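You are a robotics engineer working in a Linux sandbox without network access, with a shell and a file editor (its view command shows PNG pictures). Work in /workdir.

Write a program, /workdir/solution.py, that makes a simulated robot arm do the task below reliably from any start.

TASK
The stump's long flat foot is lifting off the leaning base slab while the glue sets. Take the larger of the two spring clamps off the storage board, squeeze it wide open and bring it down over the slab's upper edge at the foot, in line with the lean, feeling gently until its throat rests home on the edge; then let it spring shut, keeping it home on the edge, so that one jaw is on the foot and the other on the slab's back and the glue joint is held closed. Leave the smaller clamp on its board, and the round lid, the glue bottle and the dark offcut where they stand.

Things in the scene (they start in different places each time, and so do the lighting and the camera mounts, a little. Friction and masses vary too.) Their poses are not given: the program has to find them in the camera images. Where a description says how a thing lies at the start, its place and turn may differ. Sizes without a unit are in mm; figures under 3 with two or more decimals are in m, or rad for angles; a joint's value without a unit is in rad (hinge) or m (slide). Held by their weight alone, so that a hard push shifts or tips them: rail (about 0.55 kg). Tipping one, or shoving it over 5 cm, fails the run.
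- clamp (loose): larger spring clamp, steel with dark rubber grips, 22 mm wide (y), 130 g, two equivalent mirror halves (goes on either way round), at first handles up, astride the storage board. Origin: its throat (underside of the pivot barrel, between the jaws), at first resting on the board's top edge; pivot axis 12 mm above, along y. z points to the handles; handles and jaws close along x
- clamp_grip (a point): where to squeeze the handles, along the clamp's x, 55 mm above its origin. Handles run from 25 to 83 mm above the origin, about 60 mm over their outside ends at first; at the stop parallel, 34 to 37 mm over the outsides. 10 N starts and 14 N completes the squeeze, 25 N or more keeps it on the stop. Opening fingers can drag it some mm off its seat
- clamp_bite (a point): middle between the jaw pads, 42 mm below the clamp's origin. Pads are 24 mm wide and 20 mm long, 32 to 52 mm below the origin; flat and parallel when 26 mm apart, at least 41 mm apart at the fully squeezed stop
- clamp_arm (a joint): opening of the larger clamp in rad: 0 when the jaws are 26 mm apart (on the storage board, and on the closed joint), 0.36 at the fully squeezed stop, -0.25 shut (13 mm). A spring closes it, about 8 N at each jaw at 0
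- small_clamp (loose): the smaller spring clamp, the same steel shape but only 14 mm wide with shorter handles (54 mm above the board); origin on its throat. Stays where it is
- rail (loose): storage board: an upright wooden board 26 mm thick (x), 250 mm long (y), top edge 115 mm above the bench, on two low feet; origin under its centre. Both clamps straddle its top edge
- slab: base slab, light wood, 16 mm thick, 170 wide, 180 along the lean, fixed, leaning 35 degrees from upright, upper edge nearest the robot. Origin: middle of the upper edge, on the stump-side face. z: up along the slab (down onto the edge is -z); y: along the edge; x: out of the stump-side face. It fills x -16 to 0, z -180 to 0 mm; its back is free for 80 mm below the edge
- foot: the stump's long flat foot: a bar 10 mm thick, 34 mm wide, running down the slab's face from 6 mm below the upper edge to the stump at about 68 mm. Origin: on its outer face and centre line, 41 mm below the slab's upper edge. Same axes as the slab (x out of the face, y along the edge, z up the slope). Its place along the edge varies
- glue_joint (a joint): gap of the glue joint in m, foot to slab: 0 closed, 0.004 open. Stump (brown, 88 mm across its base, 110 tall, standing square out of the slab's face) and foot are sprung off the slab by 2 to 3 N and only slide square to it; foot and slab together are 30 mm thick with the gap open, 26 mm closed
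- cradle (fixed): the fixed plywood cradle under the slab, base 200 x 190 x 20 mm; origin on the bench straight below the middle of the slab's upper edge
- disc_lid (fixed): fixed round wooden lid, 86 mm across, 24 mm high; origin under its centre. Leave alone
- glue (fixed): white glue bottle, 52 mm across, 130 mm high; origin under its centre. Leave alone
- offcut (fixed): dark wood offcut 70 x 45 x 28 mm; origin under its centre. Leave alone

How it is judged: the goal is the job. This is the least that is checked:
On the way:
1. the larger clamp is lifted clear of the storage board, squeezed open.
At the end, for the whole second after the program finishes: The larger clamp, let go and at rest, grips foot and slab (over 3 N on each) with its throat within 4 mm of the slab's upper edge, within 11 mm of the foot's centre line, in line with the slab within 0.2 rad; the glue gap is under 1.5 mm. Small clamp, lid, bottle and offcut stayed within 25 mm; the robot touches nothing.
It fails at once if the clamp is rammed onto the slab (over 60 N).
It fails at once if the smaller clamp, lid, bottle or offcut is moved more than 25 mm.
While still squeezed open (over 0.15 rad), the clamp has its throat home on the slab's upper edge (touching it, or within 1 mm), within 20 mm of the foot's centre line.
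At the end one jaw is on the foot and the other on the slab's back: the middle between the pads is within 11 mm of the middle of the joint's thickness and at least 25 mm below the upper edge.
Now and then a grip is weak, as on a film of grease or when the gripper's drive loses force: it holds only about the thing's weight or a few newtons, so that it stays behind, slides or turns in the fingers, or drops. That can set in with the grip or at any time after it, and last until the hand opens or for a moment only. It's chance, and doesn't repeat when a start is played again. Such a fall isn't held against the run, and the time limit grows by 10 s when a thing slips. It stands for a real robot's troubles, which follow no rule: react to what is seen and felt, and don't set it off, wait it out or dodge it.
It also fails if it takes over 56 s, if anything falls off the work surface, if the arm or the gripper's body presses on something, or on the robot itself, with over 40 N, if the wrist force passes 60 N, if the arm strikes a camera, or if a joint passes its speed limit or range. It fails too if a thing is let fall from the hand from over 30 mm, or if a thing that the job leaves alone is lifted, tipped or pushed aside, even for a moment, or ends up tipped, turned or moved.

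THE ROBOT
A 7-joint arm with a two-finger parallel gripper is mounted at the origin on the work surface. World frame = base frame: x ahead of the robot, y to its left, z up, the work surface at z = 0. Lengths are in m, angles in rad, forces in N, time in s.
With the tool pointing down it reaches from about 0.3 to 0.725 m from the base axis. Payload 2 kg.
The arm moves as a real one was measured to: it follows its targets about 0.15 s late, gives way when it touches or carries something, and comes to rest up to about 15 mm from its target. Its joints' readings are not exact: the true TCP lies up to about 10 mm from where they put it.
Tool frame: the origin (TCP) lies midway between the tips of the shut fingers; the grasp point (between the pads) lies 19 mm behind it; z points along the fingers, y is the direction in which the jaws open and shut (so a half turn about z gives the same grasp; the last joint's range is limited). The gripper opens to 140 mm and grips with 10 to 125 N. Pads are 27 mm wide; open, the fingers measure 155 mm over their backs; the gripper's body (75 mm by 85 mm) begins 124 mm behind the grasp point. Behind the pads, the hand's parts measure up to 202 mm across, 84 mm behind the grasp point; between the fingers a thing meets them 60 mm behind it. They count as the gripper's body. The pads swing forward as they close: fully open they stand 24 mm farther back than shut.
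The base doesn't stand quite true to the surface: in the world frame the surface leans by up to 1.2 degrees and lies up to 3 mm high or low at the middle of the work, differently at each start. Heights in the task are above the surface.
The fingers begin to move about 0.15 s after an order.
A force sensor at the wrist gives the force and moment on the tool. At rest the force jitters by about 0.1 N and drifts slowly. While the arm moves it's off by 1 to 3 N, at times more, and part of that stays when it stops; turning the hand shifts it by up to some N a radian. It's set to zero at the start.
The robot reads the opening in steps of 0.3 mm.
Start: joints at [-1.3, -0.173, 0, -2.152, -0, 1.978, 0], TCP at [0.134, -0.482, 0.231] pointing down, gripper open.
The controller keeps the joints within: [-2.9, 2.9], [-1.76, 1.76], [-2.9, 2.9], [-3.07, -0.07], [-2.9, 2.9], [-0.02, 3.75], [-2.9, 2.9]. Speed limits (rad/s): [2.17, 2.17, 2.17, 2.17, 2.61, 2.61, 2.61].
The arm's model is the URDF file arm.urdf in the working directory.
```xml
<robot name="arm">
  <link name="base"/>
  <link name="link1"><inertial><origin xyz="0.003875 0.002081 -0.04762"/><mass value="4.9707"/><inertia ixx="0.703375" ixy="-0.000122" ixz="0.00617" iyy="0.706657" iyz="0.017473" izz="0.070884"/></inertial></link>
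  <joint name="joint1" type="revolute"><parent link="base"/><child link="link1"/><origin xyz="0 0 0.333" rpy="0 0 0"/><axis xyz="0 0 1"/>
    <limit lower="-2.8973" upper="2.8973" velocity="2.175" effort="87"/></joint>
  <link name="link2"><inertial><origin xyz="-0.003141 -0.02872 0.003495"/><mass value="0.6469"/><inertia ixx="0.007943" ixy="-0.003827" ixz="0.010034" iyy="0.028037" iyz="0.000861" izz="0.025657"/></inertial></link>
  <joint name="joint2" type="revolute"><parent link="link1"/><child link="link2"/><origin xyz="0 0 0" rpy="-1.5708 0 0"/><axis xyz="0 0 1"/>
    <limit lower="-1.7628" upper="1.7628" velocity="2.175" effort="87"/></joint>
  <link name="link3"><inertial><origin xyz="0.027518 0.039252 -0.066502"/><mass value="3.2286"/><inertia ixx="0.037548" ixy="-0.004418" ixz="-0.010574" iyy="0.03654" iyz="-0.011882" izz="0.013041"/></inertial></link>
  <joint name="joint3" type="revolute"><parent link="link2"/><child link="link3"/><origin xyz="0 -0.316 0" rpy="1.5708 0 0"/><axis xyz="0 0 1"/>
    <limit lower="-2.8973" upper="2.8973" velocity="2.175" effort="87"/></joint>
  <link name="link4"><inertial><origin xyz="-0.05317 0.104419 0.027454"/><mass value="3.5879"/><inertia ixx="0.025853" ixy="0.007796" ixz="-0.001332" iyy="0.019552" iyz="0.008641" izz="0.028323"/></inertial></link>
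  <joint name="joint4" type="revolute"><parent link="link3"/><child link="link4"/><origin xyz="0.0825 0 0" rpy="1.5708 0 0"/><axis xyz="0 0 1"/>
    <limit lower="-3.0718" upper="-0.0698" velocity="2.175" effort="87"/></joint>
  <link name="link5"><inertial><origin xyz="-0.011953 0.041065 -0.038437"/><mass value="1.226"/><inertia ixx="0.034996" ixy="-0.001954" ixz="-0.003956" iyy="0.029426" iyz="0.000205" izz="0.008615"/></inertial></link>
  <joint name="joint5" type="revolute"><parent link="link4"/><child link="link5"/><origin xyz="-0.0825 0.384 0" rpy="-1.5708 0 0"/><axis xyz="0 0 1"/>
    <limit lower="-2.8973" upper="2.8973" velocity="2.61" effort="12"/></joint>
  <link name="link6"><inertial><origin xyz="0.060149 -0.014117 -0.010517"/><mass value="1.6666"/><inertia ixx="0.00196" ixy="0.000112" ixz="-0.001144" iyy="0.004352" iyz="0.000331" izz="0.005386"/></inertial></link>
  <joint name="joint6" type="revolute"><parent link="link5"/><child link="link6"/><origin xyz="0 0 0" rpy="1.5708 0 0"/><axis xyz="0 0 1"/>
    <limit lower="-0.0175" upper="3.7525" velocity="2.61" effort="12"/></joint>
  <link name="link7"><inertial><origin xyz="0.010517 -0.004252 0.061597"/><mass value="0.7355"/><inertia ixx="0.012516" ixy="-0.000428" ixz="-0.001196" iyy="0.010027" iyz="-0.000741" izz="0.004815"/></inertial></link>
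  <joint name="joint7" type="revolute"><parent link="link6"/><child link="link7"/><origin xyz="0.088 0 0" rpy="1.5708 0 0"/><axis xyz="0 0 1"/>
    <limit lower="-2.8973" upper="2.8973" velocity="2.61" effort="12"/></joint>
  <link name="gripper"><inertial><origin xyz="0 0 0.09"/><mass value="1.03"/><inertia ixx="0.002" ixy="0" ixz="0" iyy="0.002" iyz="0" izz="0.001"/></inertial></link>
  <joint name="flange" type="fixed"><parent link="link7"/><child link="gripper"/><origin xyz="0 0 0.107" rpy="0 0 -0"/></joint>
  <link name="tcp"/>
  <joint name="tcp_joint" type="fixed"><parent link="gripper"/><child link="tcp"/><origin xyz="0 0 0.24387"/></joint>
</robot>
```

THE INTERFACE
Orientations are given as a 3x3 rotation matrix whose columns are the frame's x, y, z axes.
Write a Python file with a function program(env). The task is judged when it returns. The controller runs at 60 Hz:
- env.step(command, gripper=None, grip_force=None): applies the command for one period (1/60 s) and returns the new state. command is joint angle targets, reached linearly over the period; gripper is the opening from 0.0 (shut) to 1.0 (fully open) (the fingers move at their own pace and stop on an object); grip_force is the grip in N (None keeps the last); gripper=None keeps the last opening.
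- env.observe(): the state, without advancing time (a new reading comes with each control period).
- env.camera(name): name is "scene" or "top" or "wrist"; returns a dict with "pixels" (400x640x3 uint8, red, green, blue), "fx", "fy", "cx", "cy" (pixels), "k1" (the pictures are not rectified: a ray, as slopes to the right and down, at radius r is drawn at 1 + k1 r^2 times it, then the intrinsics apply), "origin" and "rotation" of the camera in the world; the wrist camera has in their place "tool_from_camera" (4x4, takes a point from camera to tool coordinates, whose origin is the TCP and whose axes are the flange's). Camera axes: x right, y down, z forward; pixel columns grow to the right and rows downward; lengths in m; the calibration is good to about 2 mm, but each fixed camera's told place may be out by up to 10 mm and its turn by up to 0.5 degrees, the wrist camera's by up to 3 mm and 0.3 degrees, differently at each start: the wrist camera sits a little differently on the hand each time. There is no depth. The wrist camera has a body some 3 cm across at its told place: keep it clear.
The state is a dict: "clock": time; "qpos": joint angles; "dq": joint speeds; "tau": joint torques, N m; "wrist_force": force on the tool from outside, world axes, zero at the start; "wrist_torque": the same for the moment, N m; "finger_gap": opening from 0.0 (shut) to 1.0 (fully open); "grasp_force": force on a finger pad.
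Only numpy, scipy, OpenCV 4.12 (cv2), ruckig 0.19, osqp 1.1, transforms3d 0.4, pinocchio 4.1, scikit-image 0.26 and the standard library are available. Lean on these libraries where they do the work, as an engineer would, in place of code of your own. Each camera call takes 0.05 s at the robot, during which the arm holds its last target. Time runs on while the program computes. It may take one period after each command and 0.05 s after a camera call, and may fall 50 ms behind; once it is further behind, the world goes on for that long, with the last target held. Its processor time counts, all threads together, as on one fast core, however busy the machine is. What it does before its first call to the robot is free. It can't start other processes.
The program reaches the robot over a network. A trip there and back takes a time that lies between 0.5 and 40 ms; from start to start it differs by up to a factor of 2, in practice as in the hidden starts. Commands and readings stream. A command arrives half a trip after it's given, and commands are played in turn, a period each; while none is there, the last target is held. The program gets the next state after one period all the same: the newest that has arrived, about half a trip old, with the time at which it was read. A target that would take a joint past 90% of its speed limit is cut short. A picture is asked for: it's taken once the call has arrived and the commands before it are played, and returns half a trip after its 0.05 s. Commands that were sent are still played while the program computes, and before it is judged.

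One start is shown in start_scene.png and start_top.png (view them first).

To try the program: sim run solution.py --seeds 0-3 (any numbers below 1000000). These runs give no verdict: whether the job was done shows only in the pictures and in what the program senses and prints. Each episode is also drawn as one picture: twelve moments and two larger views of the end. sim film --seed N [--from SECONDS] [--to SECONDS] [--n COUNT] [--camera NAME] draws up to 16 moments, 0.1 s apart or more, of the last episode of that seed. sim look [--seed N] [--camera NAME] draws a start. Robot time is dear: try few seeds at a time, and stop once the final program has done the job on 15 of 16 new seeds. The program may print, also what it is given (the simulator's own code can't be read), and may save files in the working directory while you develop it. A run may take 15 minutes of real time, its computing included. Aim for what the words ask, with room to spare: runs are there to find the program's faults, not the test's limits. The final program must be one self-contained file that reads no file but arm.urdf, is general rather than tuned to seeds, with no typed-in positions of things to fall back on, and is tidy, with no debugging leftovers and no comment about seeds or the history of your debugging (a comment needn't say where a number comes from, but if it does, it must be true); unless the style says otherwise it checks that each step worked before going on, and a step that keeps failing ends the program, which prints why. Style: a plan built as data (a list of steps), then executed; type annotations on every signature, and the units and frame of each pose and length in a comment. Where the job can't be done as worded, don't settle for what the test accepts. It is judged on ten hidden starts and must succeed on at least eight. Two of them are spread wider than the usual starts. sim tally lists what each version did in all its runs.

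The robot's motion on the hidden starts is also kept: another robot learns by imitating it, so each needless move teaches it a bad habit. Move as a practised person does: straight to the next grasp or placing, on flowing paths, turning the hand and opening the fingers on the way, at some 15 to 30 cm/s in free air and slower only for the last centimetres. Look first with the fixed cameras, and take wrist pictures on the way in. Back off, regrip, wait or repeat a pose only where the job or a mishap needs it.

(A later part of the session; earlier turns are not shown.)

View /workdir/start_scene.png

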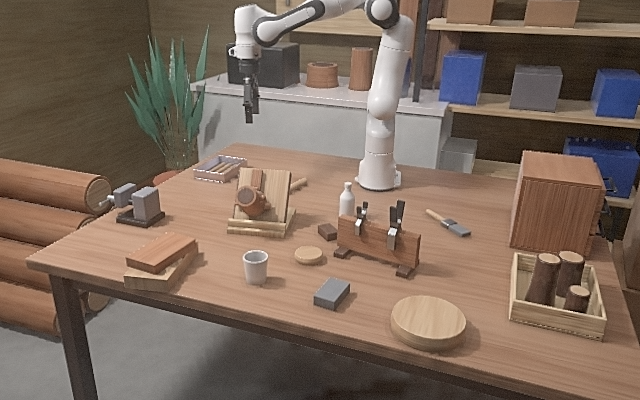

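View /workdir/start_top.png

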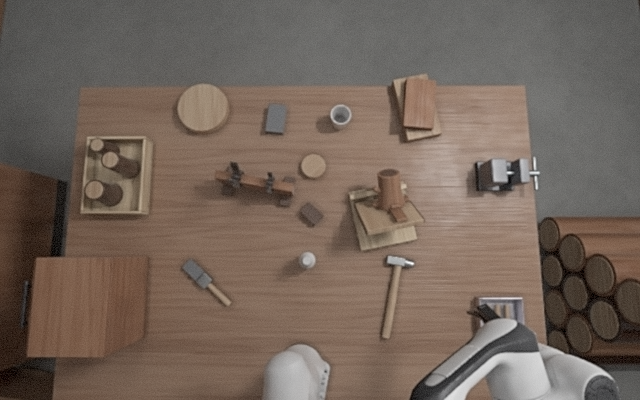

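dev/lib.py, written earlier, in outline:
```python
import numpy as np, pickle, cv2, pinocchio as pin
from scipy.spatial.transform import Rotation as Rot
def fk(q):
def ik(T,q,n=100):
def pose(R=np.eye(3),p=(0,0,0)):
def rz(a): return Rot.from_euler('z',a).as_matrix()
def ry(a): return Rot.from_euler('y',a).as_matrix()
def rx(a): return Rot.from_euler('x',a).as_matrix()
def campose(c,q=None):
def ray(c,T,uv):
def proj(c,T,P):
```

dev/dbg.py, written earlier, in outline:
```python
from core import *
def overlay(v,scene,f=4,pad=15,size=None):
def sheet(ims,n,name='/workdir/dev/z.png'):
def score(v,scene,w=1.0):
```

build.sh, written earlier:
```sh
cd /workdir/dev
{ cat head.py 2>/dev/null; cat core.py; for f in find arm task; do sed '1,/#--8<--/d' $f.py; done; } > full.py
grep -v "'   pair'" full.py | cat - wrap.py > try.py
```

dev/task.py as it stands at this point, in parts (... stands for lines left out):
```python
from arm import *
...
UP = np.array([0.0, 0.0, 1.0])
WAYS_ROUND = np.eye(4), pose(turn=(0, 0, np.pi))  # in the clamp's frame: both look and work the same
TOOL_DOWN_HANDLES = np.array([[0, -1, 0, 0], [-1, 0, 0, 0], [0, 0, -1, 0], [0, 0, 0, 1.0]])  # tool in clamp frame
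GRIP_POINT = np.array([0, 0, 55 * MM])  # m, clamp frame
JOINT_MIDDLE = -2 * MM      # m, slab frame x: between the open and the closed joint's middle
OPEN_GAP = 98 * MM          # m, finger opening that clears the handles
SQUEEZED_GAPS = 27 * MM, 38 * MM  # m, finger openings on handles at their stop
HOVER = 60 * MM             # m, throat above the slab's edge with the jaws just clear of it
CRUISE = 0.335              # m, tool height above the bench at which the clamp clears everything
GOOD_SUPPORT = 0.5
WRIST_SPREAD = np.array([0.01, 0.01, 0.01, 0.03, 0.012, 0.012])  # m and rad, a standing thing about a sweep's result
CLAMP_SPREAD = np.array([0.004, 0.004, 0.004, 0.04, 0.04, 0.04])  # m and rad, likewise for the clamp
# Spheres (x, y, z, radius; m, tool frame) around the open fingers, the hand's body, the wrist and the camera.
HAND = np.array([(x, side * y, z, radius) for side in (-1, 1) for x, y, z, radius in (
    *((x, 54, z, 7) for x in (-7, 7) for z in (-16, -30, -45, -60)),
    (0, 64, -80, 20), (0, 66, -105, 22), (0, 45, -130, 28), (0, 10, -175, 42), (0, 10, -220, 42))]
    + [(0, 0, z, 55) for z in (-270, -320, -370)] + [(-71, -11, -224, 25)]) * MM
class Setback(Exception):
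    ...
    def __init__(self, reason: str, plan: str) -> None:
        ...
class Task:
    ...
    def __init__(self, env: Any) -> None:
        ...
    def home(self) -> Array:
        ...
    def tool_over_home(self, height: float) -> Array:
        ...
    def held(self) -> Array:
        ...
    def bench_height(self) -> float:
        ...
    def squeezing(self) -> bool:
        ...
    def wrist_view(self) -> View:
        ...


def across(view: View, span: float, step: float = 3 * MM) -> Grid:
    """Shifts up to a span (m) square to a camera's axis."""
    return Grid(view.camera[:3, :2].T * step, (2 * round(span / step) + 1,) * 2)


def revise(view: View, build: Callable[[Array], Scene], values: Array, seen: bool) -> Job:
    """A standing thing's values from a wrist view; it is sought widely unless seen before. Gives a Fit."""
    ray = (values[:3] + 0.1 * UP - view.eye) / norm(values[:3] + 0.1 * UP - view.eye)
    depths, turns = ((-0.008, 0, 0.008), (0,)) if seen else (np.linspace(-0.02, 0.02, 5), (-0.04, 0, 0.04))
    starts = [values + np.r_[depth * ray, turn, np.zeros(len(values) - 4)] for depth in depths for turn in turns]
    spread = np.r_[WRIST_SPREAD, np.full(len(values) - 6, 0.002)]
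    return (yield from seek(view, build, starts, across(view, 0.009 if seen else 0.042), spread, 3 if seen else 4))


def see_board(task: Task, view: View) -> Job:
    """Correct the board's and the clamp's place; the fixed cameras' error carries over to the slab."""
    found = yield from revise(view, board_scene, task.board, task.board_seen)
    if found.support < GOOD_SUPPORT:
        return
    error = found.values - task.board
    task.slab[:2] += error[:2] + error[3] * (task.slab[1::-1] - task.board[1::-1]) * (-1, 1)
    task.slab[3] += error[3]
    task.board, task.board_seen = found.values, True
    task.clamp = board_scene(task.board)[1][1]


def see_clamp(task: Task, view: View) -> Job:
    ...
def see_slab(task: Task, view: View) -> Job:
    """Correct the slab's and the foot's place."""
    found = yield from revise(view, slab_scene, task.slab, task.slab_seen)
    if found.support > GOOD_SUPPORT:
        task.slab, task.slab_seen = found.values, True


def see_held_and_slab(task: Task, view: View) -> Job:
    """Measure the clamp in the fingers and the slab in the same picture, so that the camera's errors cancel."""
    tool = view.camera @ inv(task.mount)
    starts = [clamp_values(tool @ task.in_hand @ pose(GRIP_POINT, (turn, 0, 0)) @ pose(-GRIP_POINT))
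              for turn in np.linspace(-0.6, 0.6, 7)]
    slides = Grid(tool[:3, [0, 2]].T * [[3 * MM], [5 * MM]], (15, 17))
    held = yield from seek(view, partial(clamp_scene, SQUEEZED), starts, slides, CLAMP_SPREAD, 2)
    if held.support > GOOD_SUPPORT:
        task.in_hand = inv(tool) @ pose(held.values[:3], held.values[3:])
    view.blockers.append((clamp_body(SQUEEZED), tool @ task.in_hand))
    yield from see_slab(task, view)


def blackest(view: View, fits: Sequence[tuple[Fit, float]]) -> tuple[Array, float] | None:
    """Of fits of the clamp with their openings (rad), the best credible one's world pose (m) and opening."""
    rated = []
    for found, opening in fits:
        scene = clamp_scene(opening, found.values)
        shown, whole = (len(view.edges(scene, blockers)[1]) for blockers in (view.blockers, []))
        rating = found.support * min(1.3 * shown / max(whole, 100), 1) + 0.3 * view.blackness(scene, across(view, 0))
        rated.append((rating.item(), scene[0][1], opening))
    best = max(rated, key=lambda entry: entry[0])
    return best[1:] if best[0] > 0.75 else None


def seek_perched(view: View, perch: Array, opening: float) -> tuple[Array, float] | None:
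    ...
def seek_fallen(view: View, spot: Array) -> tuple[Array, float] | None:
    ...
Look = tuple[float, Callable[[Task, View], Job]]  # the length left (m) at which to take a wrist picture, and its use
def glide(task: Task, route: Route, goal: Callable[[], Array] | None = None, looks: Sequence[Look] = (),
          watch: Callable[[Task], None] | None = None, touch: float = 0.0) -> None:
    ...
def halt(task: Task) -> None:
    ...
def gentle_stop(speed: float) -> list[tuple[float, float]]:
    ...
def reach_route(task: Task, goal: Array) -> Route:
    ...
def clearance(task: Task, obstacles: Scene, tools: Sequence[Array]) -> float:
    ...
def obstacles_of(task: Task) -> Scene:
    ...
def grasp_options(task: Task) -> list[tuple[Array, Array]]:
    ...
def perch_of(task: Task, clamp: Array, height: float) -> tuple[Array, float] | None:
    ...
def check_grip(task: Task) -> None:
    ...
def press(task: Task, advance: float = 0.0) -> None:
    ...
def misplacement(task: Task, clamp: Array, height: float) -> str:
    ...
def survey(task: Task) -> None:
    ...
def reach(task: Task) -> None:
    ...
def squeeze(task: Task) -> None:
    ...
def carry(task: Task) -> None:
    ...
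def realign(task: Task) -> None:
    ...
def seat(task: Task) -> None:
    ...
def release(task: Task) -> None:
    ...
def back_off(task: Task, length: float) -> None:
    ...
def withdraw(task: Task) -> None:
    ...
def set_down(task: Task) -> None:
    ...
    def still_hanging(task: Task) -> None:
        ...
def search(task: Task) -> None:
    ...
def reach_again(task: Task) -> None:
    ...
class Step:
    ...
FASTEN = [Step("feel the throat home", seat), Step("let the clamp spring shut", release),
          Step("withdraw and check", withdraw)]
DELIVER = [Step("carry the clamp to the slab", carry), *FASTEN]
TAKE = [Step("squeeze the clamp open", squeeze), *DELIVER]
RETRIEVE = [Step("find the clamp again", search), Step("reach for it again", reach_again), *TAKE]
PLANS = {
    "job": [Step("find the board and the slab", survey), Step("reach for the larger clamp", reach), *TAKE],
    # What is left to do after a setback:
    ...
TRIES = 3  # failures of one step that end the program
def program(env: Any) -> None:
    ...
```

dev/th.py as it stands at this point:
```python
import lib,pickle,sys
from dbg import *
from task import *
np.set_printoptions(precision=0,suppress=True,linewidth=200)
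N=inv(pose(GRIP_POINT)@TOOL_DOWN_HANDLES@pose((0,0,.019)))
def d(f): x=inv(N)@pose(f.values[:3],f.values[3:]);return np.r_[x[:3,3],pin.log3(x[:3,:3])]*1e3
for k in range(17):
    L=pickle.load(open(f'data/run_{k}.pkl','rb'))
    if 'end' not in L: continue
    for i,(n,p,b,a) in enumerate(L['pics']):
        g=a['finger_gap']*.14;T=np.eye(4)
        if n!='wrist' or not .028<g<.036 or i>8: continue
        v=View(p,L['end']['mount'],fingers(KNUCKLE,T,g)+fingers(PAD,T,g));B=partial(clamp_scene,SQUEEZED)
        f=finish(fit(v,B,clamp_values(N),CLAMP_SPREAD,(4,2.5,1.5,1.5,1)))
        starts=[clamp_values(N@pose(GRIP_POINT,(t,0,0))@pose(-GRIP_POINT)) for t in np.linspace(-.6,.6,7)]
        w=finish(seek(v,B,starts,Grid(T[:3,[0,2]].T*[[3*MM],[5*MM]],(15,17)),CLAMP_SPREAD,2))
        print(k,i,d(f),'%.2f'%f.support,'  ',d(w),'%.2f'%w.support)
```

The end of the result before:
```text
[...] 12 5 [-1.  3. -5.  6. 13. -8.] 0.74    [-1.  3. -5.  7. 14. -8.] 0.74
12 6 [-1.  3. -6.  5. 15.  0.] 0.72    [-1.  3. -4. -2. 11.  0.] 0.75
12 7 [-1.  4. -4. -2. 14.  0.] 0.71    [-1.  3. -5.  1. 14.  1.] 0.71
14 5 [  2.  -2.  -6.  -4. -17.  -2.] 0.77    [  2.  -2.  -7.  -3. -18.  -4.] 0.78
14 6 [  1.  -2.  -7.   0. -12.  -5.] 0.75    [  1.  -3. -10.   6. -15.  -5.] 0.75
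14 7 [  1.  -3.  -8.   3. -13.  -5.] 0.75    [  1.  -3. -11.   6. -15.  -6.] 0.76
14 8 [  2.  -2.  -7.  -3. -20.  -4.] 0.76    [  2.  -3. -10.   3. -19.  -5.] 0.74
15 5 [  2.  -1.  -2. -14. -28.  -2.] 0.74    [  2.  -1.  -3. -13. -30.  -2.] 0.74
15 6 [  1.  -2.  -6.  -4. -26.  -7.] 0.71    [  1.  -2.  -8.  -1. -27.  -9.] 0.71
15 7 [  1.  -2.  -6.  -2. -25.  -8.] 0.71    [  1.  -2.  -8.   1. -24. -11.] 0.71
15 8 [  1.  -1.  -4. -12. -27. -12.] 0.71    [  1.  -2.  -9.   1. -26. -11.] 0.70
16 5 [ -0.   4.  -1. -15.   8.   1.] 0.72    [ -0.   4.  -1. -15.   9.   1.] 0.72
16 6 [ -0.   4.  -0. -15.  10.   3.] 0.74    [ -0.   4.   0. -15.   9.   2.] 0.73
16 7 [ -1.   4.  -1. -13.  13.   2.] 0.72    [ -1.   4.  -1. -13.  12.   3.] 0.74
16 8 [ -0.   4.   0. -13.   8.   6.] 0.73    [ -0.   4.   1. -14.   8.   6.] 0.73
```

```bash
cd /workdir/dev; export OMP_NUM_THREADS=1 OPENBLAS_NUM_THREADS=1; python - <<'E'
def rep(a,b):
    global s
    assert s.count(a)>=1,a
    s=s.replace(a,b)
s=open('task.py').read()
i=s.index("def see_held_and_slab");j=s.index("def blackest")
s=s[:i]+'''def see_held(task: Task, view: View) -> Job:
    """Measure the clamp in the fingers; it counts as slid or turned only if that fits clearly better."""
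    tool, build = view.camera @ inv(task.mount), partial(clamp_scene, SQUEEZED)
    starts = [clamp_values(tool @ task.in_hand @ pose(GRIP_POINT, (turn, 0, 0)) @ pose(-GRIP_POINT))
              for turn in np.linspace(-0.6, 0.6, 7)]
    slides = Grid(tool[:3, [0, 2]].T * [[3 * MM], [5 * MM]], (15, 17))
    stayed = yield from fit(view, build, starts[3], CLAMP_SPREAD, (4, 2.5, 1.5, 1))
    moved = yield from seek(view, build, starts, slides, CLAMP_SPREAD, 2)
    held = moved if moved.support > stayed.support + 0.04 else stayed
    if held.support > GOOD_SUPPORT + 0.1:
        task.in_hand = inv(tool) @ pose(held.values[:3], held.values[3:])


def see_held_and_slab(task: Task, view: View) -> Job:
    """Measure the clamp in the fingers and the slab in the same picture, so that the camera's errors cancel."""
    yield from see_held(task, view)
    view.blockers.append((clamp_body(SQUEEZED), view.camera @ inv(task.mount) @ task.in_hand))
    yield from see_slab(task, view)


'''+s[j:]
open('task.py','w').write(s)
E
cat > th.py <<'E'
import lib,pickle,sys,types
from dbg import *
from task import *
np.set_printoptions(precision=0,suppress=True,linewidth=200)
N=inv(pose(GRIP_POINT)@TOOL_DOWN_HANDLES@pose((0,0,.019)))
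rng=np.random.default_rng(0)
def d(h): x=inv(N)@h;return np.r_[x[:3,3],pin.log3(x[:3,:3])]*1e3
for k in range(9,int(sys.argv[1])):
    L=pickle.load(open(f'data/run_{k}.pkl','rb'))
    for i,(n,p,b,a) in enumerate(L['pics']):
        g=a['finger_gap']*.14;T=np.eye(4)
        if n!='wrist' or not .028<g<.036 or i>8: continue
        o=[]
        for e in (0,1,1):
            v=View(p,L['end']['mount'],fingers(KNUCKLE,T,g)+fingers(PAD,T,g))
            t=types.SimpleNamespace(mount=L['end']['mount'],in_hand=N@pose(GRIP_POINT,(e*rng.uniform(-.4,.4),0,0))@pose(-GRIP_POINT+e*rng.uniform(-1,1,3)*(0,.008,.025)))
            h0=d(t.in_hand);t0=time.process_time();finish(see_held(t,v));o+=[h0[1:4],'->',d(t.in_hand)[1:4],' | ']
        print(k,i,*o,round(time.process_time()-t0,3))
E
python th.py 17
```

```text
9 5 [0. 0. 0.] -> [ -2.  -2. -11.]  |  [ 12.  13. 251.] -> [-3. -6. -2.]  |  [  8. -25.  35.] -> [-3. -7. -0.]  |  0.029
9 6 [0. 0. 0.] -> [ -2.  -2. -12.]  |  [ 14.  -2. 291.] -> [-2. -5. -6.]  |  [ -15.   10. -377.] -> [ -2.  -3. -11.]  |  0.028
9 7 [0. 0. 0.] -> [ -1.  -1. -14.]  |  [ 12.  -4. 148.] -> [ -1.  -1. -15.]  |  [ -18.   -7. -292.] -> [ -19.  -43. -276.]  |  0.027
10 5 [0. 0. 0.] -> [-2. -6.  0.]  |  [ 5. -8. 57.] -> [-3. -9.  4.]  |  [ -9.   7. -87.] -> [  -4.    4. -250.]  |  0.026
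10 6 [0. 0. 0.] -> [-3. -7.  1.]  |  [ 19. -15. 301.] -> [ -15.  -25. -314.]  |  [ -7. -22. -40.] -> [ -4. -13.  10.]  |  0.028
10 7 [0. 0. 0.] -> [-3. -6. -8.]  |  [ -10.   23. -161.] -> [ -3. -10.  -0.]  |  [  -2.   21. -108.] -> [ -10.   -9. -284.]  |  0.026
11 5 [0. 0. 0.] -> [-1. -2. -3.]  |  [13. -1. 96.] -> [ -16.  -24. -336.]  |  [  9.  15. 206.] -> [-2. -3. -1.]  |  0.027
11 6 [0. 0. 0.] -> [-1. -1. -7.]  |  [  -3.   23. -308.] -> [-2. -3. -4.]  |  [  -5.   22. -388.] -> [-2. -3. -4.]  |  0.026
11 7 [0. 0. 0.] -> [-1. -0. -9.]  |  [  4.  21. -16.] -> [-1. -1. -8.]  |  [  -7.   22. -187.] -> [-1. -1. -8.]  |  0.027
12 5 [0. 0. 0.] -> [ 3. -5.  7.]  |  [ 14.   2. 175.] -> [ 3. -5.  7.]  |  [ 31. -15. 343.] -> [ 3. -5.  7.]  |  0.029
12 6 [0. 0. 0.] -> [ 3. -6.  4.]  |  [  -7.  -14. -193.] -> [ 3. -4. -3.]  |  [ -14.    5. -300.] -> [ -14.    5. -300.]  |  0.026
12 7 [0. 0. 0.] -> [ 3. -4.  1.]  |  [ 23.  -3. 254.] -> [ 3. -5.  1.]  |  [  9. -17.  42.] -> [ 3. -6.  4.]  |  0.028
14 5 [0. 0. 0.] -> [-2. -6. -4.]  |  [-12.  -6. -68.] -> [-2. -7. -3.]  |  [ -18.   14. -337.] -> [-3. -8. -0.]  |  0.026
14 6 [0. 0. 0.] -> [-2. -7. -0.]  |  [ -3.  24. -95.] -> [ -3.  -7. -65.]  |  [  4.  18. 221.] -> [ -3. -10.   4.]  |  0.028
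14 7 [0. 0. 0.] -> [-3. -8.  2.]  |  [   0.   15. -147.] -> [ -3. -11.   7.]  |  [ 12.  14. 134.] -> [  -9.   -8. -280.]  |  0.026
14 8 [0. 0. 0.] -> [-3. -7. -2.]  |  [  4.  21. 172.] -> [-3. -8. -2.]  |  [-2.  1. 49.] -> [ -4. -11.   4.]  |  0.029
15 5 [0. 0. 0.] -> [ -1.  -2. -14.]  |  [ -12.    5. -395.] -> [ -1.  -3. -12.]  |  [  -7.  -15. -144.] -> [ -1.  -3. -11.]  |  0.027
15 6 [0. 0. 0.] -> [-2. -7. -3.]  |  [-5. -6. -0.] -> [-2. -8.  0.]  |  [ -27.    1. -350.] -> [ -12.  -15. -319.]  |  0.023
15 7 [0. 0. 0.] -> [-2. -7. -2.]  |  [ 18. -20. 332.] -> [-2. -8.  1.]  |  [ 21. -14. 295.] -> [  1.   5. -32.]  |  0.027
15 8 [0. 0. 0.] -> [-2. -6. -6.]  |  [-6.  4.  6.] -> [-2. -8. -2.]  |  [  -8.   25. -242.] -> [ -1.  -3. -14.]  |  0.026
16 5 [0. 0. 0.] -> [  4.  -1. -15.]  |  [ 11.  22. 251.] -> [  4.  -1. -14.]  |  [ -23.   -4. -348.] -> [  4.  -1. -15.]  |  0.025
16 6 [0. 0. 0.] -> [  4.  -0. -15.]  |  [ 15.  17. 302.] -> [  4.  -1. -14.]  |  [ 21. -11. 239.] -> [  4.  -0. -15.]  |  0.027
16 7 [0. 0. 0.] -> [  4.  -1. -12.]  |  [  1.  17. -74.] -> [  4.   0. -14.]  |  [  -4.   24. -289.] -> [  4.  -1. -12.]  |  0.026
16 8 [0. 0. 0.] -> [  4.   0. -13.]  |  [ 7. -1.  3.] -> [  4.   1. -13.]  |  [  9.  14. 291.] -> [  4.   0. -13.]  |  0.027
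```

```bash
cd /workdir/dev; export OMP_NUM_THREADS=1 OPENBLAS_NUM_THREADS=1; sed -i 's/for turn in np.linspace(-0.6, 0.6, 7)\]\n    slides/XX/; s/slides, CLAMP_SPREAD, 2)/slides, CLAMP_SPREAD, 7)/' task.py; python - <<'E'
s=open('task.py').read()
s=s.replace("""              for turn in np.linspace(-0.6, 0.6, 7)]
    slides""","""              for turn in np.linspace(-0.6, 0.6, 13)]
    slides""").replace("starts[3], CLAMP","starts[6], CLAMP")
open('task.py','w').write(s)
E
python th.py 17
```

```text
9 5 [0. 0. 0.] -> [ -2.  -2. -11.]  |  [ 12.  13. 251.] -> [ -2.  -2. -12.]  |  [  8. -25.  35.] -> [ -1.  -1. -14.]  |  0.052
9 6 [0. 0. 0.] -> [ -2.  -2. -12.]  |  [ 14.  -2. 291.] -> [ -2.  -3. -11.]  |  [ -15.   10. -377.] -> [ -2.  -3. -11.]  |  0.049
9 7 [0. 0. 0.] -> [ -1.  -1. -14.]  |  [ 12.  -4. 148.] -> [ -1.  -1. -15.]  |  [ -18.   -7. -292.] -> [ -2.  -3. -12.]  |  0.05
10 5 [0. 0. 0.] -> [-2. -6.  0.]  |  [ 5. -8. 57.] -> [-3. -9.  4.]  |  [ -9.   7. -87.] -> [-3. -8.  4.]  |  0.049
10 6 [0. 0. 0.] -> [-3. -7.  1.]  |  [ 19. -15. 301.] -> [ -3. -10.   8.]  |  [ -7. -22. -40.] -> [ -4. -13.  10.]  |  0.048
10 7 [0. 0. 0.] -> [-3. -6. -8.]  |  [ -10.   23. -161.] -> [-3. -9. -2.]  |  [  -2.   21. -108.] -> [ -4. -10.   3.]  |  0.051
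11 5 [0. 0. 0.] -> [-1. -2. -3.]  |  [13. -1. 96.] -> [-2. -3. -2.]  |  [  9.  15. 206.] -> [-2. -3. -1.]  |  0.05
11 6 [0. 0. 0.] -> [-1. -1. -7.]  |  [  -3.   23. -308.] -> [ -14.  -17. -332.]  |  [  -5.   22. -388.] -> [-1. -0. -9.]  |  0.05
11 7 [0. 0. 0.] -> [-1. -0. -9.]  |  [  4.  21. -16.] -> [-1. -1. -8.]  |  [  -7.   22. -187.] -> [-1. -0. -9.]  |  0.048
12 5 [0. 0. 0.] -> [ 3. -5.  7.]  |  [ 14.   2. 175.] -> [ 3. -6.  8.]  |  [ 31. -15. 343.] -> [ 3. -5.  7.]  |  0.049
12 6 [0. 0. 0.] -> [ 3. -6.  4.]  |  [  -7.  -14. -193.] -> [ 4. -3. -5.]  |  [ -14.    5. -300.] -> [ 2. -8. 10.]  |  0.048
12 7 [0. 0. 0.] -> [ 3. -4.  1.]  |  [ 23.  -3. 254.] -> [ 4. -3. -5.]  |  [  9. -17.  42.] -> [ 4. -2. -7.]  |  0.052
14 5 [0. 0. 0.] -> [-2. -6. -4.]  |  [-12.  -6. -68.] -> [-2. -7. -3.]  |  [ -18.   14. -337.] -> [-2. -7. -3.]  |  0.046
14 6 [0. 0. 0.] -> [-2. -7. -0.]  |  [ -3.  24. -95.] -> [ -3. -10.   4.]  |  [  4.  18. 221.] -> [ -3. -10.   4.]  |  0.049
14 7 [0. 0. 0.] -> [-3. -8.  2.]  |  [   0.   15. -147.] -> [ -3. -11.   7.]  |  [ 12.  14. 134.] -> [ -3. -11.   7.]  |  0.048
14 8 [0. 0. 0.] -> [-3. -7. -2.]  |  [  4.  21. 172.] -> [-3. -8. -2.]  |  [-2.  1. 49.] -> [-3. -7. -4.]  |  0.051
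15 5 [0. 0. 0.] -> [ -1.  -2. -14.]  |  [ -12.    5. -395.] -> [ -1.  -2. -15.]  |  [  -7.  -15. -144.] -> [ -1.  -3. -14.]  |  0.048
15 6 [0. 0. 0.] -> [-2. -7. -3.]  |  [-5. -6. -0.] -> [-2. -8.  0.]  |  [ -27.    1. -350.] -> [-2. -8. -1.]  |  0.046
15 7 [0. 0. 0.] -> [-2. -7. -2.]  |  [ 18. -20. 332.] -> [-2. -7. -1.]  |  [ 21. -14. 295.] -> [-2. -7. -1.]  |  0.05
15 8 [0. 0. 0.] -> [-2. -6. -6.]  |  [-6.  4.  6.] -> [-2. -8. -2.]  |  [  -8.   25. -242.] -> [ -1.  -3. -14.]  |  0.051
16 5 [0. 0. 0.] -> [  4.  -1. -15.]  |  [ 11.  22. 251.] -> [  4.  -0. -15.]  |  [ -23.   -4. -348.] -> [  4.  -1. -15.]  |  0.047
16 6 [0. 0. 0.] -> [  4.  -0. -15.]  |  [ 15.  17. 302.] -> [  4.  -1. -14.]  |  [ 21. -11. 239.] -> [  4.  -0. -15.]  |  0.052
16 7 [0. 0. 0.] -> [  4.  -1. -12.]  |  [  1.  17. -74.] -> [  4.   0. -14.]  |  [  -4.   24. -289.] -> [  4.  -1. -12.]  |  0.047
16 8 [0. 0. 0.] -> [  4.   0. -13.]  |  [ 7. -1.  3.] -> [  4.   1. -13.]  |  [  9.  14. 291.] -> [  4.   1. -13.]  |  0.05
```

```bash
cd /workdir/dev; export OMP_NUM_THREADS=1 OPENBLAS_NUM_THREADS=1; cat > rp.py <<'E'
import lib,pickle,sys
from dbg import *
from task import *
import task as TK, find as F
F.DBG=lambda *a:0
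np.set_printoptions(precision=1,suppress=True,linewidth=200)
_r=TK.revise;ims=[]
def rv(view,build,values,seen):
    t0=time.process_time()
    f=yield from _r(view,build,values,seen);print('  ',build.__name__,'%.2f'%f.support,(f.values-values)*1e3,len(view.edges(build(f.values),view.blockers)[1]),'%.2f s'%(time.process_time()-t0))
    if build is slab_scene: ims.append(overlay(view,build(f.values),size=(480,400)))
    return f
TK.revise=rv
for k in sys.argv[1:]:
    L=pickle.load(open(f'data/run_{k}.pkl','rb'));P=list(L['pics']);print(k)
    class E:
        s=L['log'][0][2]
        def observe(s): return s.s
        def camera(s,n): p=P.pop(0);s.s=p[3];return p[1]
    t=Task(E());survey(t)
    def view(): t.arm.state=P[0][2];return t.wrist_view()
    for _ in range(2): finish(see_board(t,view()))
    t.in_hand=inv(t.grasp)
    for _ in range(3): finish(see_held_and_slab(t,view()))
sheet(ims[:12],3)
E
python rp.py 14 15 16 9 11 12
```

View /workdir/dev/z.png

```text
14
   board_scene 0.79 [ 11.8  -4.6   9.1 -27.4   3.4 -21.2  -0.5   1.4] 533 0.09 s
   board_scene 0.71 [-2.1  3.9 -1.1  2.7  4.3 -0.5  0.8  0.7] 495 0.05 s
   slab_scene 0.73 [-0.9 -9.6 -0.2 -2.1  9.9 -4.7  2.6] 379 0.07 s
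   slab_scene 0.76 [-2.8  1.1 -0.8  4.3  1.5 12.6 -0.1] 322 0.03 s
   slab_scene 0.79 [ 1.6  1.1 -0.1  1.3  5.1 -4.7  0.4] 281 0.03 s
15
   board_scene 0.75 [ 14.3 -17.    6.  -18.7 -18.7 -30.3   0.8   1.6] 588 0.10 s
   board_scene 0.69 [-1.2  6.1 -2.6  4.5  1.1 -3.8 -0.7 -1.3] 488 0.05 s
   slab_scene 0.71 [-15.3  -9.6   1.3 -20.9 -11.   -6.2   1.3] 268 0.07 s
   slab_scene 0.77 [ 1.9  2.6  1.7 15.9 -4.3 11.7 -1.1] 299 0.03 s
   slab_scene 0.76 [-2.4  0.8  0.5 -1.6  7.   1.5  0.8] 317 0.03 s
16
   board_scene 0.61 [  2.9 -25.4  -4.2 -28.7 -13.6   4.2   2.5   3.4] 557 0.10 s
   board_scene 0.67 [ 1.2  4.5 -0.  -0.1  0.8 -3.4 -0.  -0.2] 541 0.05 s
   slab_scene 0.50 [-2.4 28.8 -2.1  3.6 -1.4  8.   1.9] 207 0.06 s
   slab_scene 0.67 [ -8.1  28.1   9.8   7.9  33.3 -10.8   0.6] 336 0.07 s
   slab_scene 0.78 [  0.2  -0.6   2.6  -1.9   5.3 -13.5   0.1] 289 0.03 s
9
   board_scene 0.74 [  3.4 -17.7  -1.9 -22.4   0.  -16.9   0.8   0.4] 672 0.11 s
   board_scene 0.71 [-1.1  2.3  2.1 -2.  -0.7  1.4 -0.1 -0.6] 585 0.05 s
   slab_scene 0.76 [ -1.7  10.3  10.5   9.6  28.5 -17.7   0.6] 289 0.07 s
   slab_scene 0.76 [ -1.4   3.4  -1.9   3.8  10.  -22.6   0.2] 356 0.03 s
   slab_scene 0.71 [-5.8  1.1 -1.1  7.3 -5.3 24.  -0.2] 284 0.03 s
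11
   board_scene 0.62 [ 13.9  -7.1   0.2 -10.5  -4.4 -18.4   3.2  -0.1] 686 0.11 s
   board_scene 0.76 [  1.9  -0.6  -1.7 -22.3  -2.7  -3.7  -1.6  -0. ] 602 0.05 s
   slab_scene 0.70 [ -1.1  18.1   2.3  19.6  10.  -26.8  -1. ] 267 0.07 s
   slab_scene 0.72 [-2.1  3.8 -5.3 10.1 15.1  1.7 -0.6] 357 0.03 s
   slab_scene 0.74 [-5.5 -1.4  1.2  3.5 -6.6  4.1  0.1] 291 0.03 s
12
   board_scene 0.75 [  0.4 -14.    7.1 -17.8 -21.8  -3.1   0.3   1.2] 579 0.10 s
   board_scene 0.75 [ 0.9  2.4 -1.6  0.9  1.  -1.   1.1  0.6] 609 0.05 s
   slab_scene 0.78 [  2.7  10.6  14.3  10.1  20.2 -24.3   2.3] 294 0.06 s
   slab_scene 0.74 [-3.1  3.  -0.5  1.3  6.4  6.7  0.2] 329 0.03 s
   slab_scene 0.67 [-3.6  1.2 -4.3  7.  -2.   2.7 -0.8] 336 0.03 s
```

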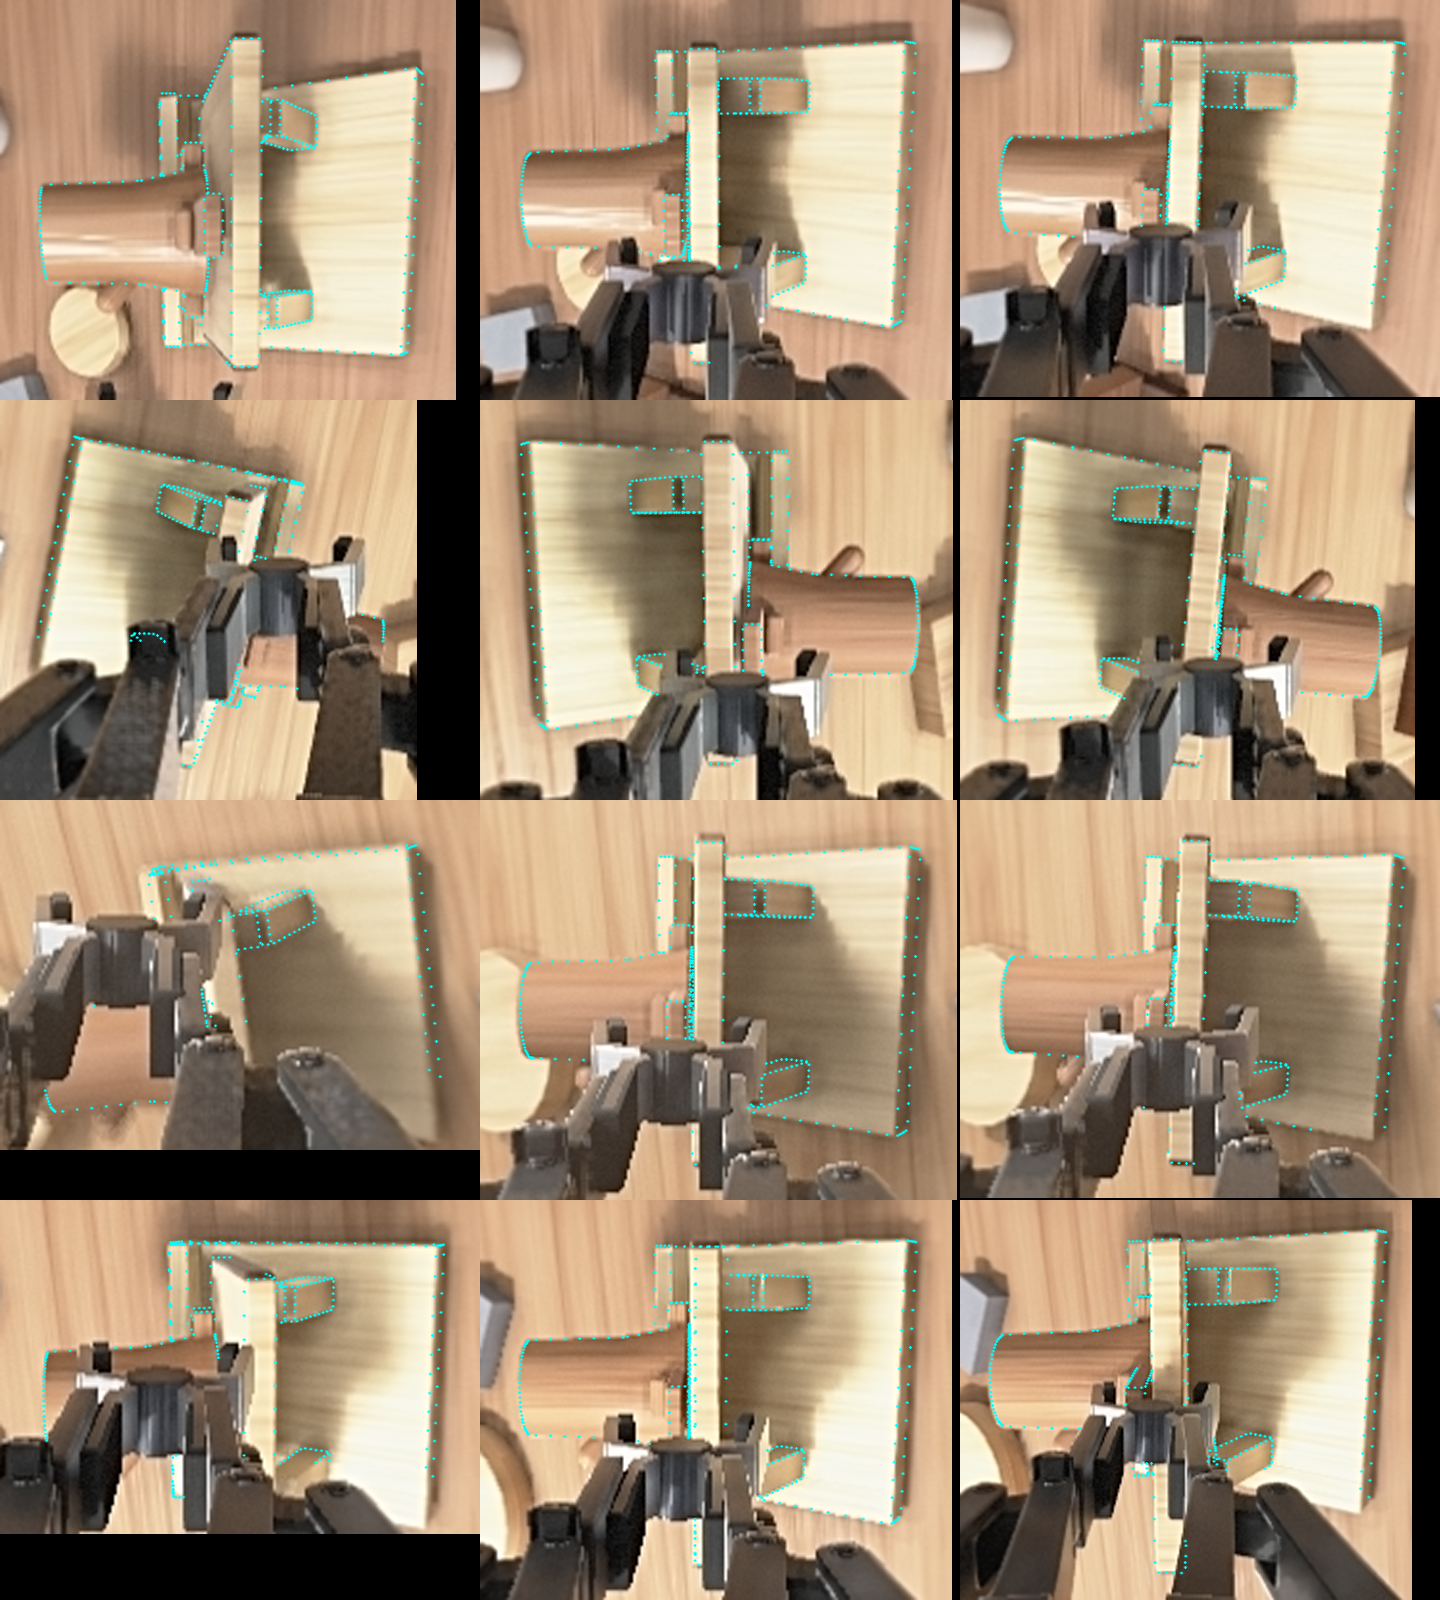

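```bash
cd /workdir/dev; export OMP_NUM_THREADS=1 OPENBLAS_NUM_THREADS=1; python - <<'E'
s=open('task.py').read()
i=s.index("def revise");j=s.index("def see_board")
s=s[:i]+'''def revise(view: View, build: Callable[[Array], Scene], values: Array, seen: bool) -> Job:
    """A standing thing's values from a wrist view: near where it was seen before, or else widely. Gives a Fit."""
    ray = (values[:3] + 0.1 * UP - view.eye) / norm(values[:3] + 0.1 * UP - view.eye)
    spread = np.r_[WRIST_SPREAD, np.full(len(values) - 6, 0.002)]
    near, wide = (0.009, (-0.008, 0, 0.008), (0,)), (0.048, np.linspace(-0.024, 0.024, 5), (-0.04, 0, 0.04))
    fits = []
    for span, depths, turns in (near, wide) if seen else (wide,):
        starts = [values + np.r_[depth * ray, turn, np.zeros(len(values) - 4)] for depth in depths for turn in turns]
        fits.append((yield from seek(view, build, starts, across(view, span), spread, 4)))
        if fits[-1].support > CLEAR_SUPPORT:
            break
    return max(fits, key=lambda found: found.support)


'''+s[j:]
s=s.replace("GOOD_SUPPORT = 0.5\n","GOOD_SUPPORT, CLEAR_SUPPORT = 0.5, 0.62  # of a fit: enough to use it, and enough to look no further\n")
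s=s.replace("held.support > GOOD_SUPPORT + 0.1","held.support > CLEAR_SUPPORT")
open('task.py','w').write(s)
E
python rp.py 14 15 16 | grep -c . ; python rp.py 16; sh build.sh; cd ..; sim run dev/try.py --seeds 5,12,15
```

```text
18
16
   board_scene 0.61 [  2.9 -25.4  -4.1 -28.8 -13.6   4.1   2.4   3.4] 558 0.10 s
   board_scene 0.66 [ 1.2  4.5 -0.3 -0.   0.7 -3.2 -0.1 -0.2] 541 0.05 s
   slab_scene 0.62 [ -7.5  27.1  15.7 -10.    8.3 -19.6   0.9] 189 0.06 s
   slab_scene 0.67 [-0.6  0.9 -5.8 18.6 24.8  8.9 -0.4] 336 0.03 s
   slab_scene 0.78 [  0.4  -0.6   2.4  -2.3   6.4 -13.5   0.3] 288 0.03 s
seed 5: ran (14.93 s, 0.63 s of it while the program computed)
  peaks (forces smoothed over 0.04 s; joint_speed as a share of its limit): {'wrist_N': 13.47, 'joint_speed': 0.53}
  printed:
       4.20 board_scene 0.79 [0.642  0.1844 0.0089] d [ 11.8  -4.6   8.9 -27.    4.1 -21.1  -0.4   1.5]
       4.83 board_scene 0.72 [0.6399 0.1883 0.0084] d [-2.   3.9 -0.5  1.9  3.9 -1.1  0.6  0.8]
       6.12 squeeze [ 0.5  0.   0.  -0.3 -1.5  2.9] F [ 0.  -0.2 -0.6] gap 31.6
       8.71 clamp0.36 0.78 [ 0.4391 -0.0359  0.2991] d [-2.3  2.6 -0.7  2.  20.8 -6.3]
       8.81 slab_scene 0.73 [ 0.4706 -0.1256  0.0003] d [-1.2 -9.8  0.3 -0.6  9.7 -3.6  2.3]
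       9.23 clamp0.36 0.76 [ 0.4044 -0.1108  0.2674] d [ 0.5  0.6 -2.8 -7.  -3.5 -1.1]
       9.28 slab_scene 0.76 [ 0.4688 -0.124  -0.001 ] d [-1.8  1.6 -1.3  2.3  2.6  9.5  0.5]
       9.94 clamp0.36 0.74 [ 0.4307 -0.1173  0.228 ] d [ 0.3  0.6 -2.2 -2.8 -0.6  9.4]
       9.97 slab_scene 0.76 [ 0.4701 -0.1222 -0.0009] d [ 1.4  1.8  0.1  1.   1.3 -1.6  0. ]
       11.62 clamp0.36 0.71 [ 0.468  -0.1163  0.1736] d [-0.4  0.4 -0.9  0.9  6.1 -6.2]
       11.67 slab_scene 0.72 [ 0.4716 -0.1195  0.    ] d [ 1.5  2.7  0.9  2.1  3.5 -3.1  0.3]
       11.67 seat [-3.  -2.5  0.  -0.4  9.3 -6.7] F [-4.9  1.7 13. ] gap 31.6
       12.68 release [ -0.5  -4.1 -10.5  -8.6   0.3  -8.3] F [ 0.7 -0.7  1.1] gap 73.1
       13.40 clamp0.00 0.74 [ 0.4677 -0.1188  0.1758] d [ -2.1  -1.2 -51.9  12.4  11.4  16.4]
       13.40 slab_scene 0.69 [ 0.4702 -0.121  -0.0038] d [-1.4 -1.5 -3.8  3.  -3.8 10.1 -0.2]
       final [-0.3 -3.8  4.7  6.4 -0.1  6.7]
    13.5 s: the clamp is on the joint.
    saved 17
seed 12: ran (14.94 s, 0.64 s of it while the program computed)
  peaks (forces smoothed over 0.04 s; joint_speed as a share of its limit): {'wrist_N': 8.4, 'joint_speed': 0.45}
  printed:
       3.82 board_scene 0.75 [0.4693 0.1582 0.0062] d [ 14.1 -17.    6.2 -18.3 -17.2 -29.2   0.8   1.8]
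       4.44 board_scene 0.70 [0.4683 0.1643 0.0038] d [-0.9  6.1 -2.5  3.7 -2.5 -5.2 -1.2 -1.4]
       5.72 squeeze [ 0.2  0.   0.   2.4 -0.4  2.1] F [ 0.1 -0.3 -0.7] gap 31.8
       8.56 clamp0.36 0.74 [ 0.3878 -0.2467  0.3041] d [-2.2  1.8  3.  11.6 31.2 -3.9]
       8.66 slab_scene 0.72 [ 0.4375 -0.3191  0.0032] d [-16.5  -9.3   3.2 -21.8 -11.    7.5   1.4]
       9.07 clamp0.36 0.71 [ 0.3815 -0.3355  0.2691] d [  1.    1.3  -5.  -12.   -4.  -10.1]
       9.12 slab_scene 0.75 [ 0.4401 -0.3169  0.0037] d [ 2.7  2.2  0.5 14.7 -0.4 -9.7 -0.2]
       9.78 clamp0.36 0.73 [ 0.3976 -0.3368  0.2343] d [-0.   0.1 -0.4 -0.4  0.7 -2.5]
       9.82 slab_scene 0.73 [ 0.4416 -0.3157  0.0047] d [ 1.5  1.2  1.   1.   0.7  6.2 -0.2]
       11.62 clamp0.36 0.63 [ 0.438  -0.3472  0.1726] d [  5.    8.3  -3.7 311.4 -58.2   2.8]
       11.68 slab_scene 0.74 [ 0.4444 -0.314   0.0055] d [ 2.8  1.7  0.8  0.6 -4.1 -6.5  0.4]
       11.68 seat [ 2.   2.8 -0.7 -3.1 -7.3 -7.4] F [ 1.6 -2.2  9. ] gap 31.8
       12.69 release [  0.5   3.5 -11.6   1.2  -1.7 -10. ] F [-0.3 -0.3  1.7] gap 73.3
       13.41 clamp0.00 0.71 [ 0.4377 -0.3391  0.1823] d [  5.   -0.7 -48.7 -12.9  -5.7   1.7]
       13.41 slab_scene 0.69 [ 0.4439 -0.3151  0.0002] d [-0.5 -1.1 -5.3 -6.   1.5  8.2 -0.3]
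       final [ -0.1   2.3   7.1 -12.9   3.4   0.8]
    13.5 s: the clamp is on the joint.
    saved 18
seed 15: ran (29.27 s, 1.1 s of it while the program computed)
  peaks (forces smoothed over 0.04 s; joint_speed as a share of its limit): {'wrist_N': 10.01, 'joint_speed': 0.39}
  printed:
       2.67 board_scene 0.61 [ 0.5552 -0.2976 -0.0029] d [  4.  -25.1  -2.9 -30.7 -11.4  -5.7   2.7   3.5]
       3.28 board_scene 0.70 [ 0.5553 -0.2936 -0.004 ] d [ 0.1  4.  -1.1  1.9  0.6  4.9  0.5  0.3]
       4.55 squeeze [ 0.7  0.   0.  -0.2 -2.5  1.1] F [ 0.2  0.2 -0.5] gap 31.6
       7.81 clamp0.36 0.73 [0.4717 0.2325 0.3044] d [ -0.5   2.7   4.8 -16.1  11.    1. ]
       7.91 slab_scene 0.58 [0.5323 0.3256 0.0138] d [ -6.4  27.4  13.8 -12.6   6.7 -18.    1. ]
       8.35 clamp0.36 0.74 [0.4675 0.3321 0.279 ] d [-0.1  0.1  0.5 -1.8  2.9 -4.3]
       8.38 slab_scene 0.65 [0.5308 0.3266 0.0075] d [-1.4  1.  -6.3 22.7 28.4 12.  -0.7]
       9.03 clamp0.36 0.73 [0.4889 0.3386 0.2396] d [ 0.2  0.4  1.3 -1.4 -1.4  2.8]
       9.08 slab_scene 0.67 [0.5298 0.3254 0.0075] d [ -1.1  -1.2   0.1   0.1   5.5 -12.3   0.4]
       10.39 clamp0.36 0.69 [0.5192 0.3334 0.1901] d [ 0.4  0.4  1.   0.7 -3.4  8.5]
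       10.44 slab_scene 0.75 [0.5264 0.3255 0.0096] d [-3.4  0.1  2.  -3.  -1.5 -3.8  0.3]
       10.44 seat [-0.5  0.4  5.2 -3.4 -8.  10.2] F [1.5 2.4 8.2] gap 31.6
       11.46 release [-0.6 -0.1 -6.5 -6.4 -5.3 13. ] F [-1.1  0.1  1.3] gap 73.1
       12.18 clamp0.00 0.76 [0.5192 0.3343 0.1903] d [  2.4   2.3 -50.3  18.9  -4.5 -12.8]
       12.18 slab_scene 0.74 [0.5284 0.3253 0.0068] d [ 2.  -0.2 -2.8  0.2 -6.9 12.6 -0. ]
    12.2 s, withdraw and check: the throat is 10 mm above the edge, 1 mm beside the foot's line, and the clamp leans 0.01 rad
       13.41 clamp0.00 0.76 [0.5215 0.3346 0.1901] d [ -0.9   0.5 -80.   19.2   3.3 -17.6]
       13.76 clamp0.00 0.76 [0.5212 0.3346 0.1907] d [ -1.    0.6 -79.3  18.    4.  -15.7]
       15.31 squeeze [-1.8  0.   0.  -3.6  4.1 -2.8] F [ 0.3 -0.1 -0.2] gap 31.6
       16.37 clamp0.36 0.71 [0.4876 0.3354 0.2312] d [  2.1   1.5   1.6  11.1 -17.2  11.9]
       16.42 slab_scene 0.78 [0.5276 0.3258 0.0114] d [ -0.8   0.6   4.6  -2.2   6.6 -13.9   0.3]
       16.76 clamp0.36 0.71 [0.4852 0.3359 0.2359] d [-0.1 -0.5 -1.3  2.7 -1.  -2.1]
       16.81 slab_scene 0.74 [0.5289 0.326  0.0106] d [ 1.3  0.2 -0.7  1.2  1.6 -0.7 -0. ]
       18.21 clamp0.36 0.70 [0.5188 0.3346 0.1907] d [ 0.2  0.4  0.4  1.8 -4.4  0.2]
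       18.26 slab_scene 0.75 [0.5259 0.3258 0.0091] d [-3.  -0.2 -1.5  0.3  0.8  0.7  0.1]
       18.26 seat [-1.3 -0.6  5.4  2.6 -5.1  1.4] F [1.4 2.3 7.4] gap 31.6
       19.27 release [-2.4 -1.2 -7.  -0.3 -1.2  4.2] F [-0.5  0.   1.4] gap 73.1
       19.99 clamp0.00 0.74 [0.5185 0.3359 0.1905] d [  1.7   0.2 -49.9  20.3 -11.5   2.9]
       19.99 slab_scene 0.69 [0.5272 0.326  0.0075] d [ 1.2  0.1 -1.7  3.2 -2.1 16.5  0.5]
    20.1 s, withdraw and check: the throat is 9 mm above the edge, -1 mm beside the foot's line, and the clamp leans 0.02 rad
       21.20 clamp0.00 0.76 [0.5197 0.3359 0.1908] d [ -1.3  -1.6 -74.7  19.5  -8.6  -1.9]
       21.49 clamp0.00 0.78 [0.5197 0.3359 0.1907] d [ -1.3  -1.6 -74.8  22.   -9.1  -8.1]
       23.09 squeeze [-2.   0.   0.  -3.1  4.2 -2.5] F [ 0.5 -0.4 -0.2] gap 31.3
       24.16 clamp0.36 0.71 [0.4867 0.3365 0.2326] d [ 1.   1.3  2.1  6.4 -1.7  8.6]
       24.21 slab_scene 0.77 [0.5277 0.3258 0.0118] d [  0.6  -0.2   4.3  -4.8  -2.  -17.1  -1.3]
       24.58 clamp0.36 0.71 [0.4839 0.3364 0.2378] d [-0.  -0.  -0.1 -0.3  2.  -2.6]
       24.63 slab_scene 0.79 [0.5289 0.326  0.011 ] d [ 1.1  0.2 -0.8  0.7  2.  -0.6  0.2]
       25.98 clamp0.36 0.72 [0.5185 0.3343 0.1915] d [ 0.2  0.4 -0.1  3.8 -3.9  5.9]
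       26.01 slab_scene 0.71 [0.5264 0.3257 0.0093] d [-2.5 -0.3 -1.7  1.9  3.1  2.8  0.2]
       26.01 seat [-0.8 -0.7  7.4  5.6 -0.7  5.9] F [1.8 2.4 7.4] gap 31.3
       27.02 release [-1.6 -1.3 -4.6  2.6  2.9  8.3] F [-0.6 -0.5  1.1] gap 72.8
       27.74 clamp0.00 0.74 [0.5202 0.3358 0.1902] d [  1.8  -0.2 -52.7  21.8  -5.2  -2.6]
       27.74 slab_scene 0.71 [0.5281 0.3257 0.0071] d [ 1.7 -0.1 -2.2 -1.6 -5.7 11.5  1. ]
       final [ 0.7 -0.5  8.9 18.  10.7  0.9]
    27.8 s: the clamp is on the joint.
    saved 19
seed 5 drawn, picture: /workdir/pics/film_38_5.png
seed 12 drawn, picture: /workdir/pics/film_38_12.png
seed 15 drawn, picture: /workdir/pics/film_38_15.png
3 run
```

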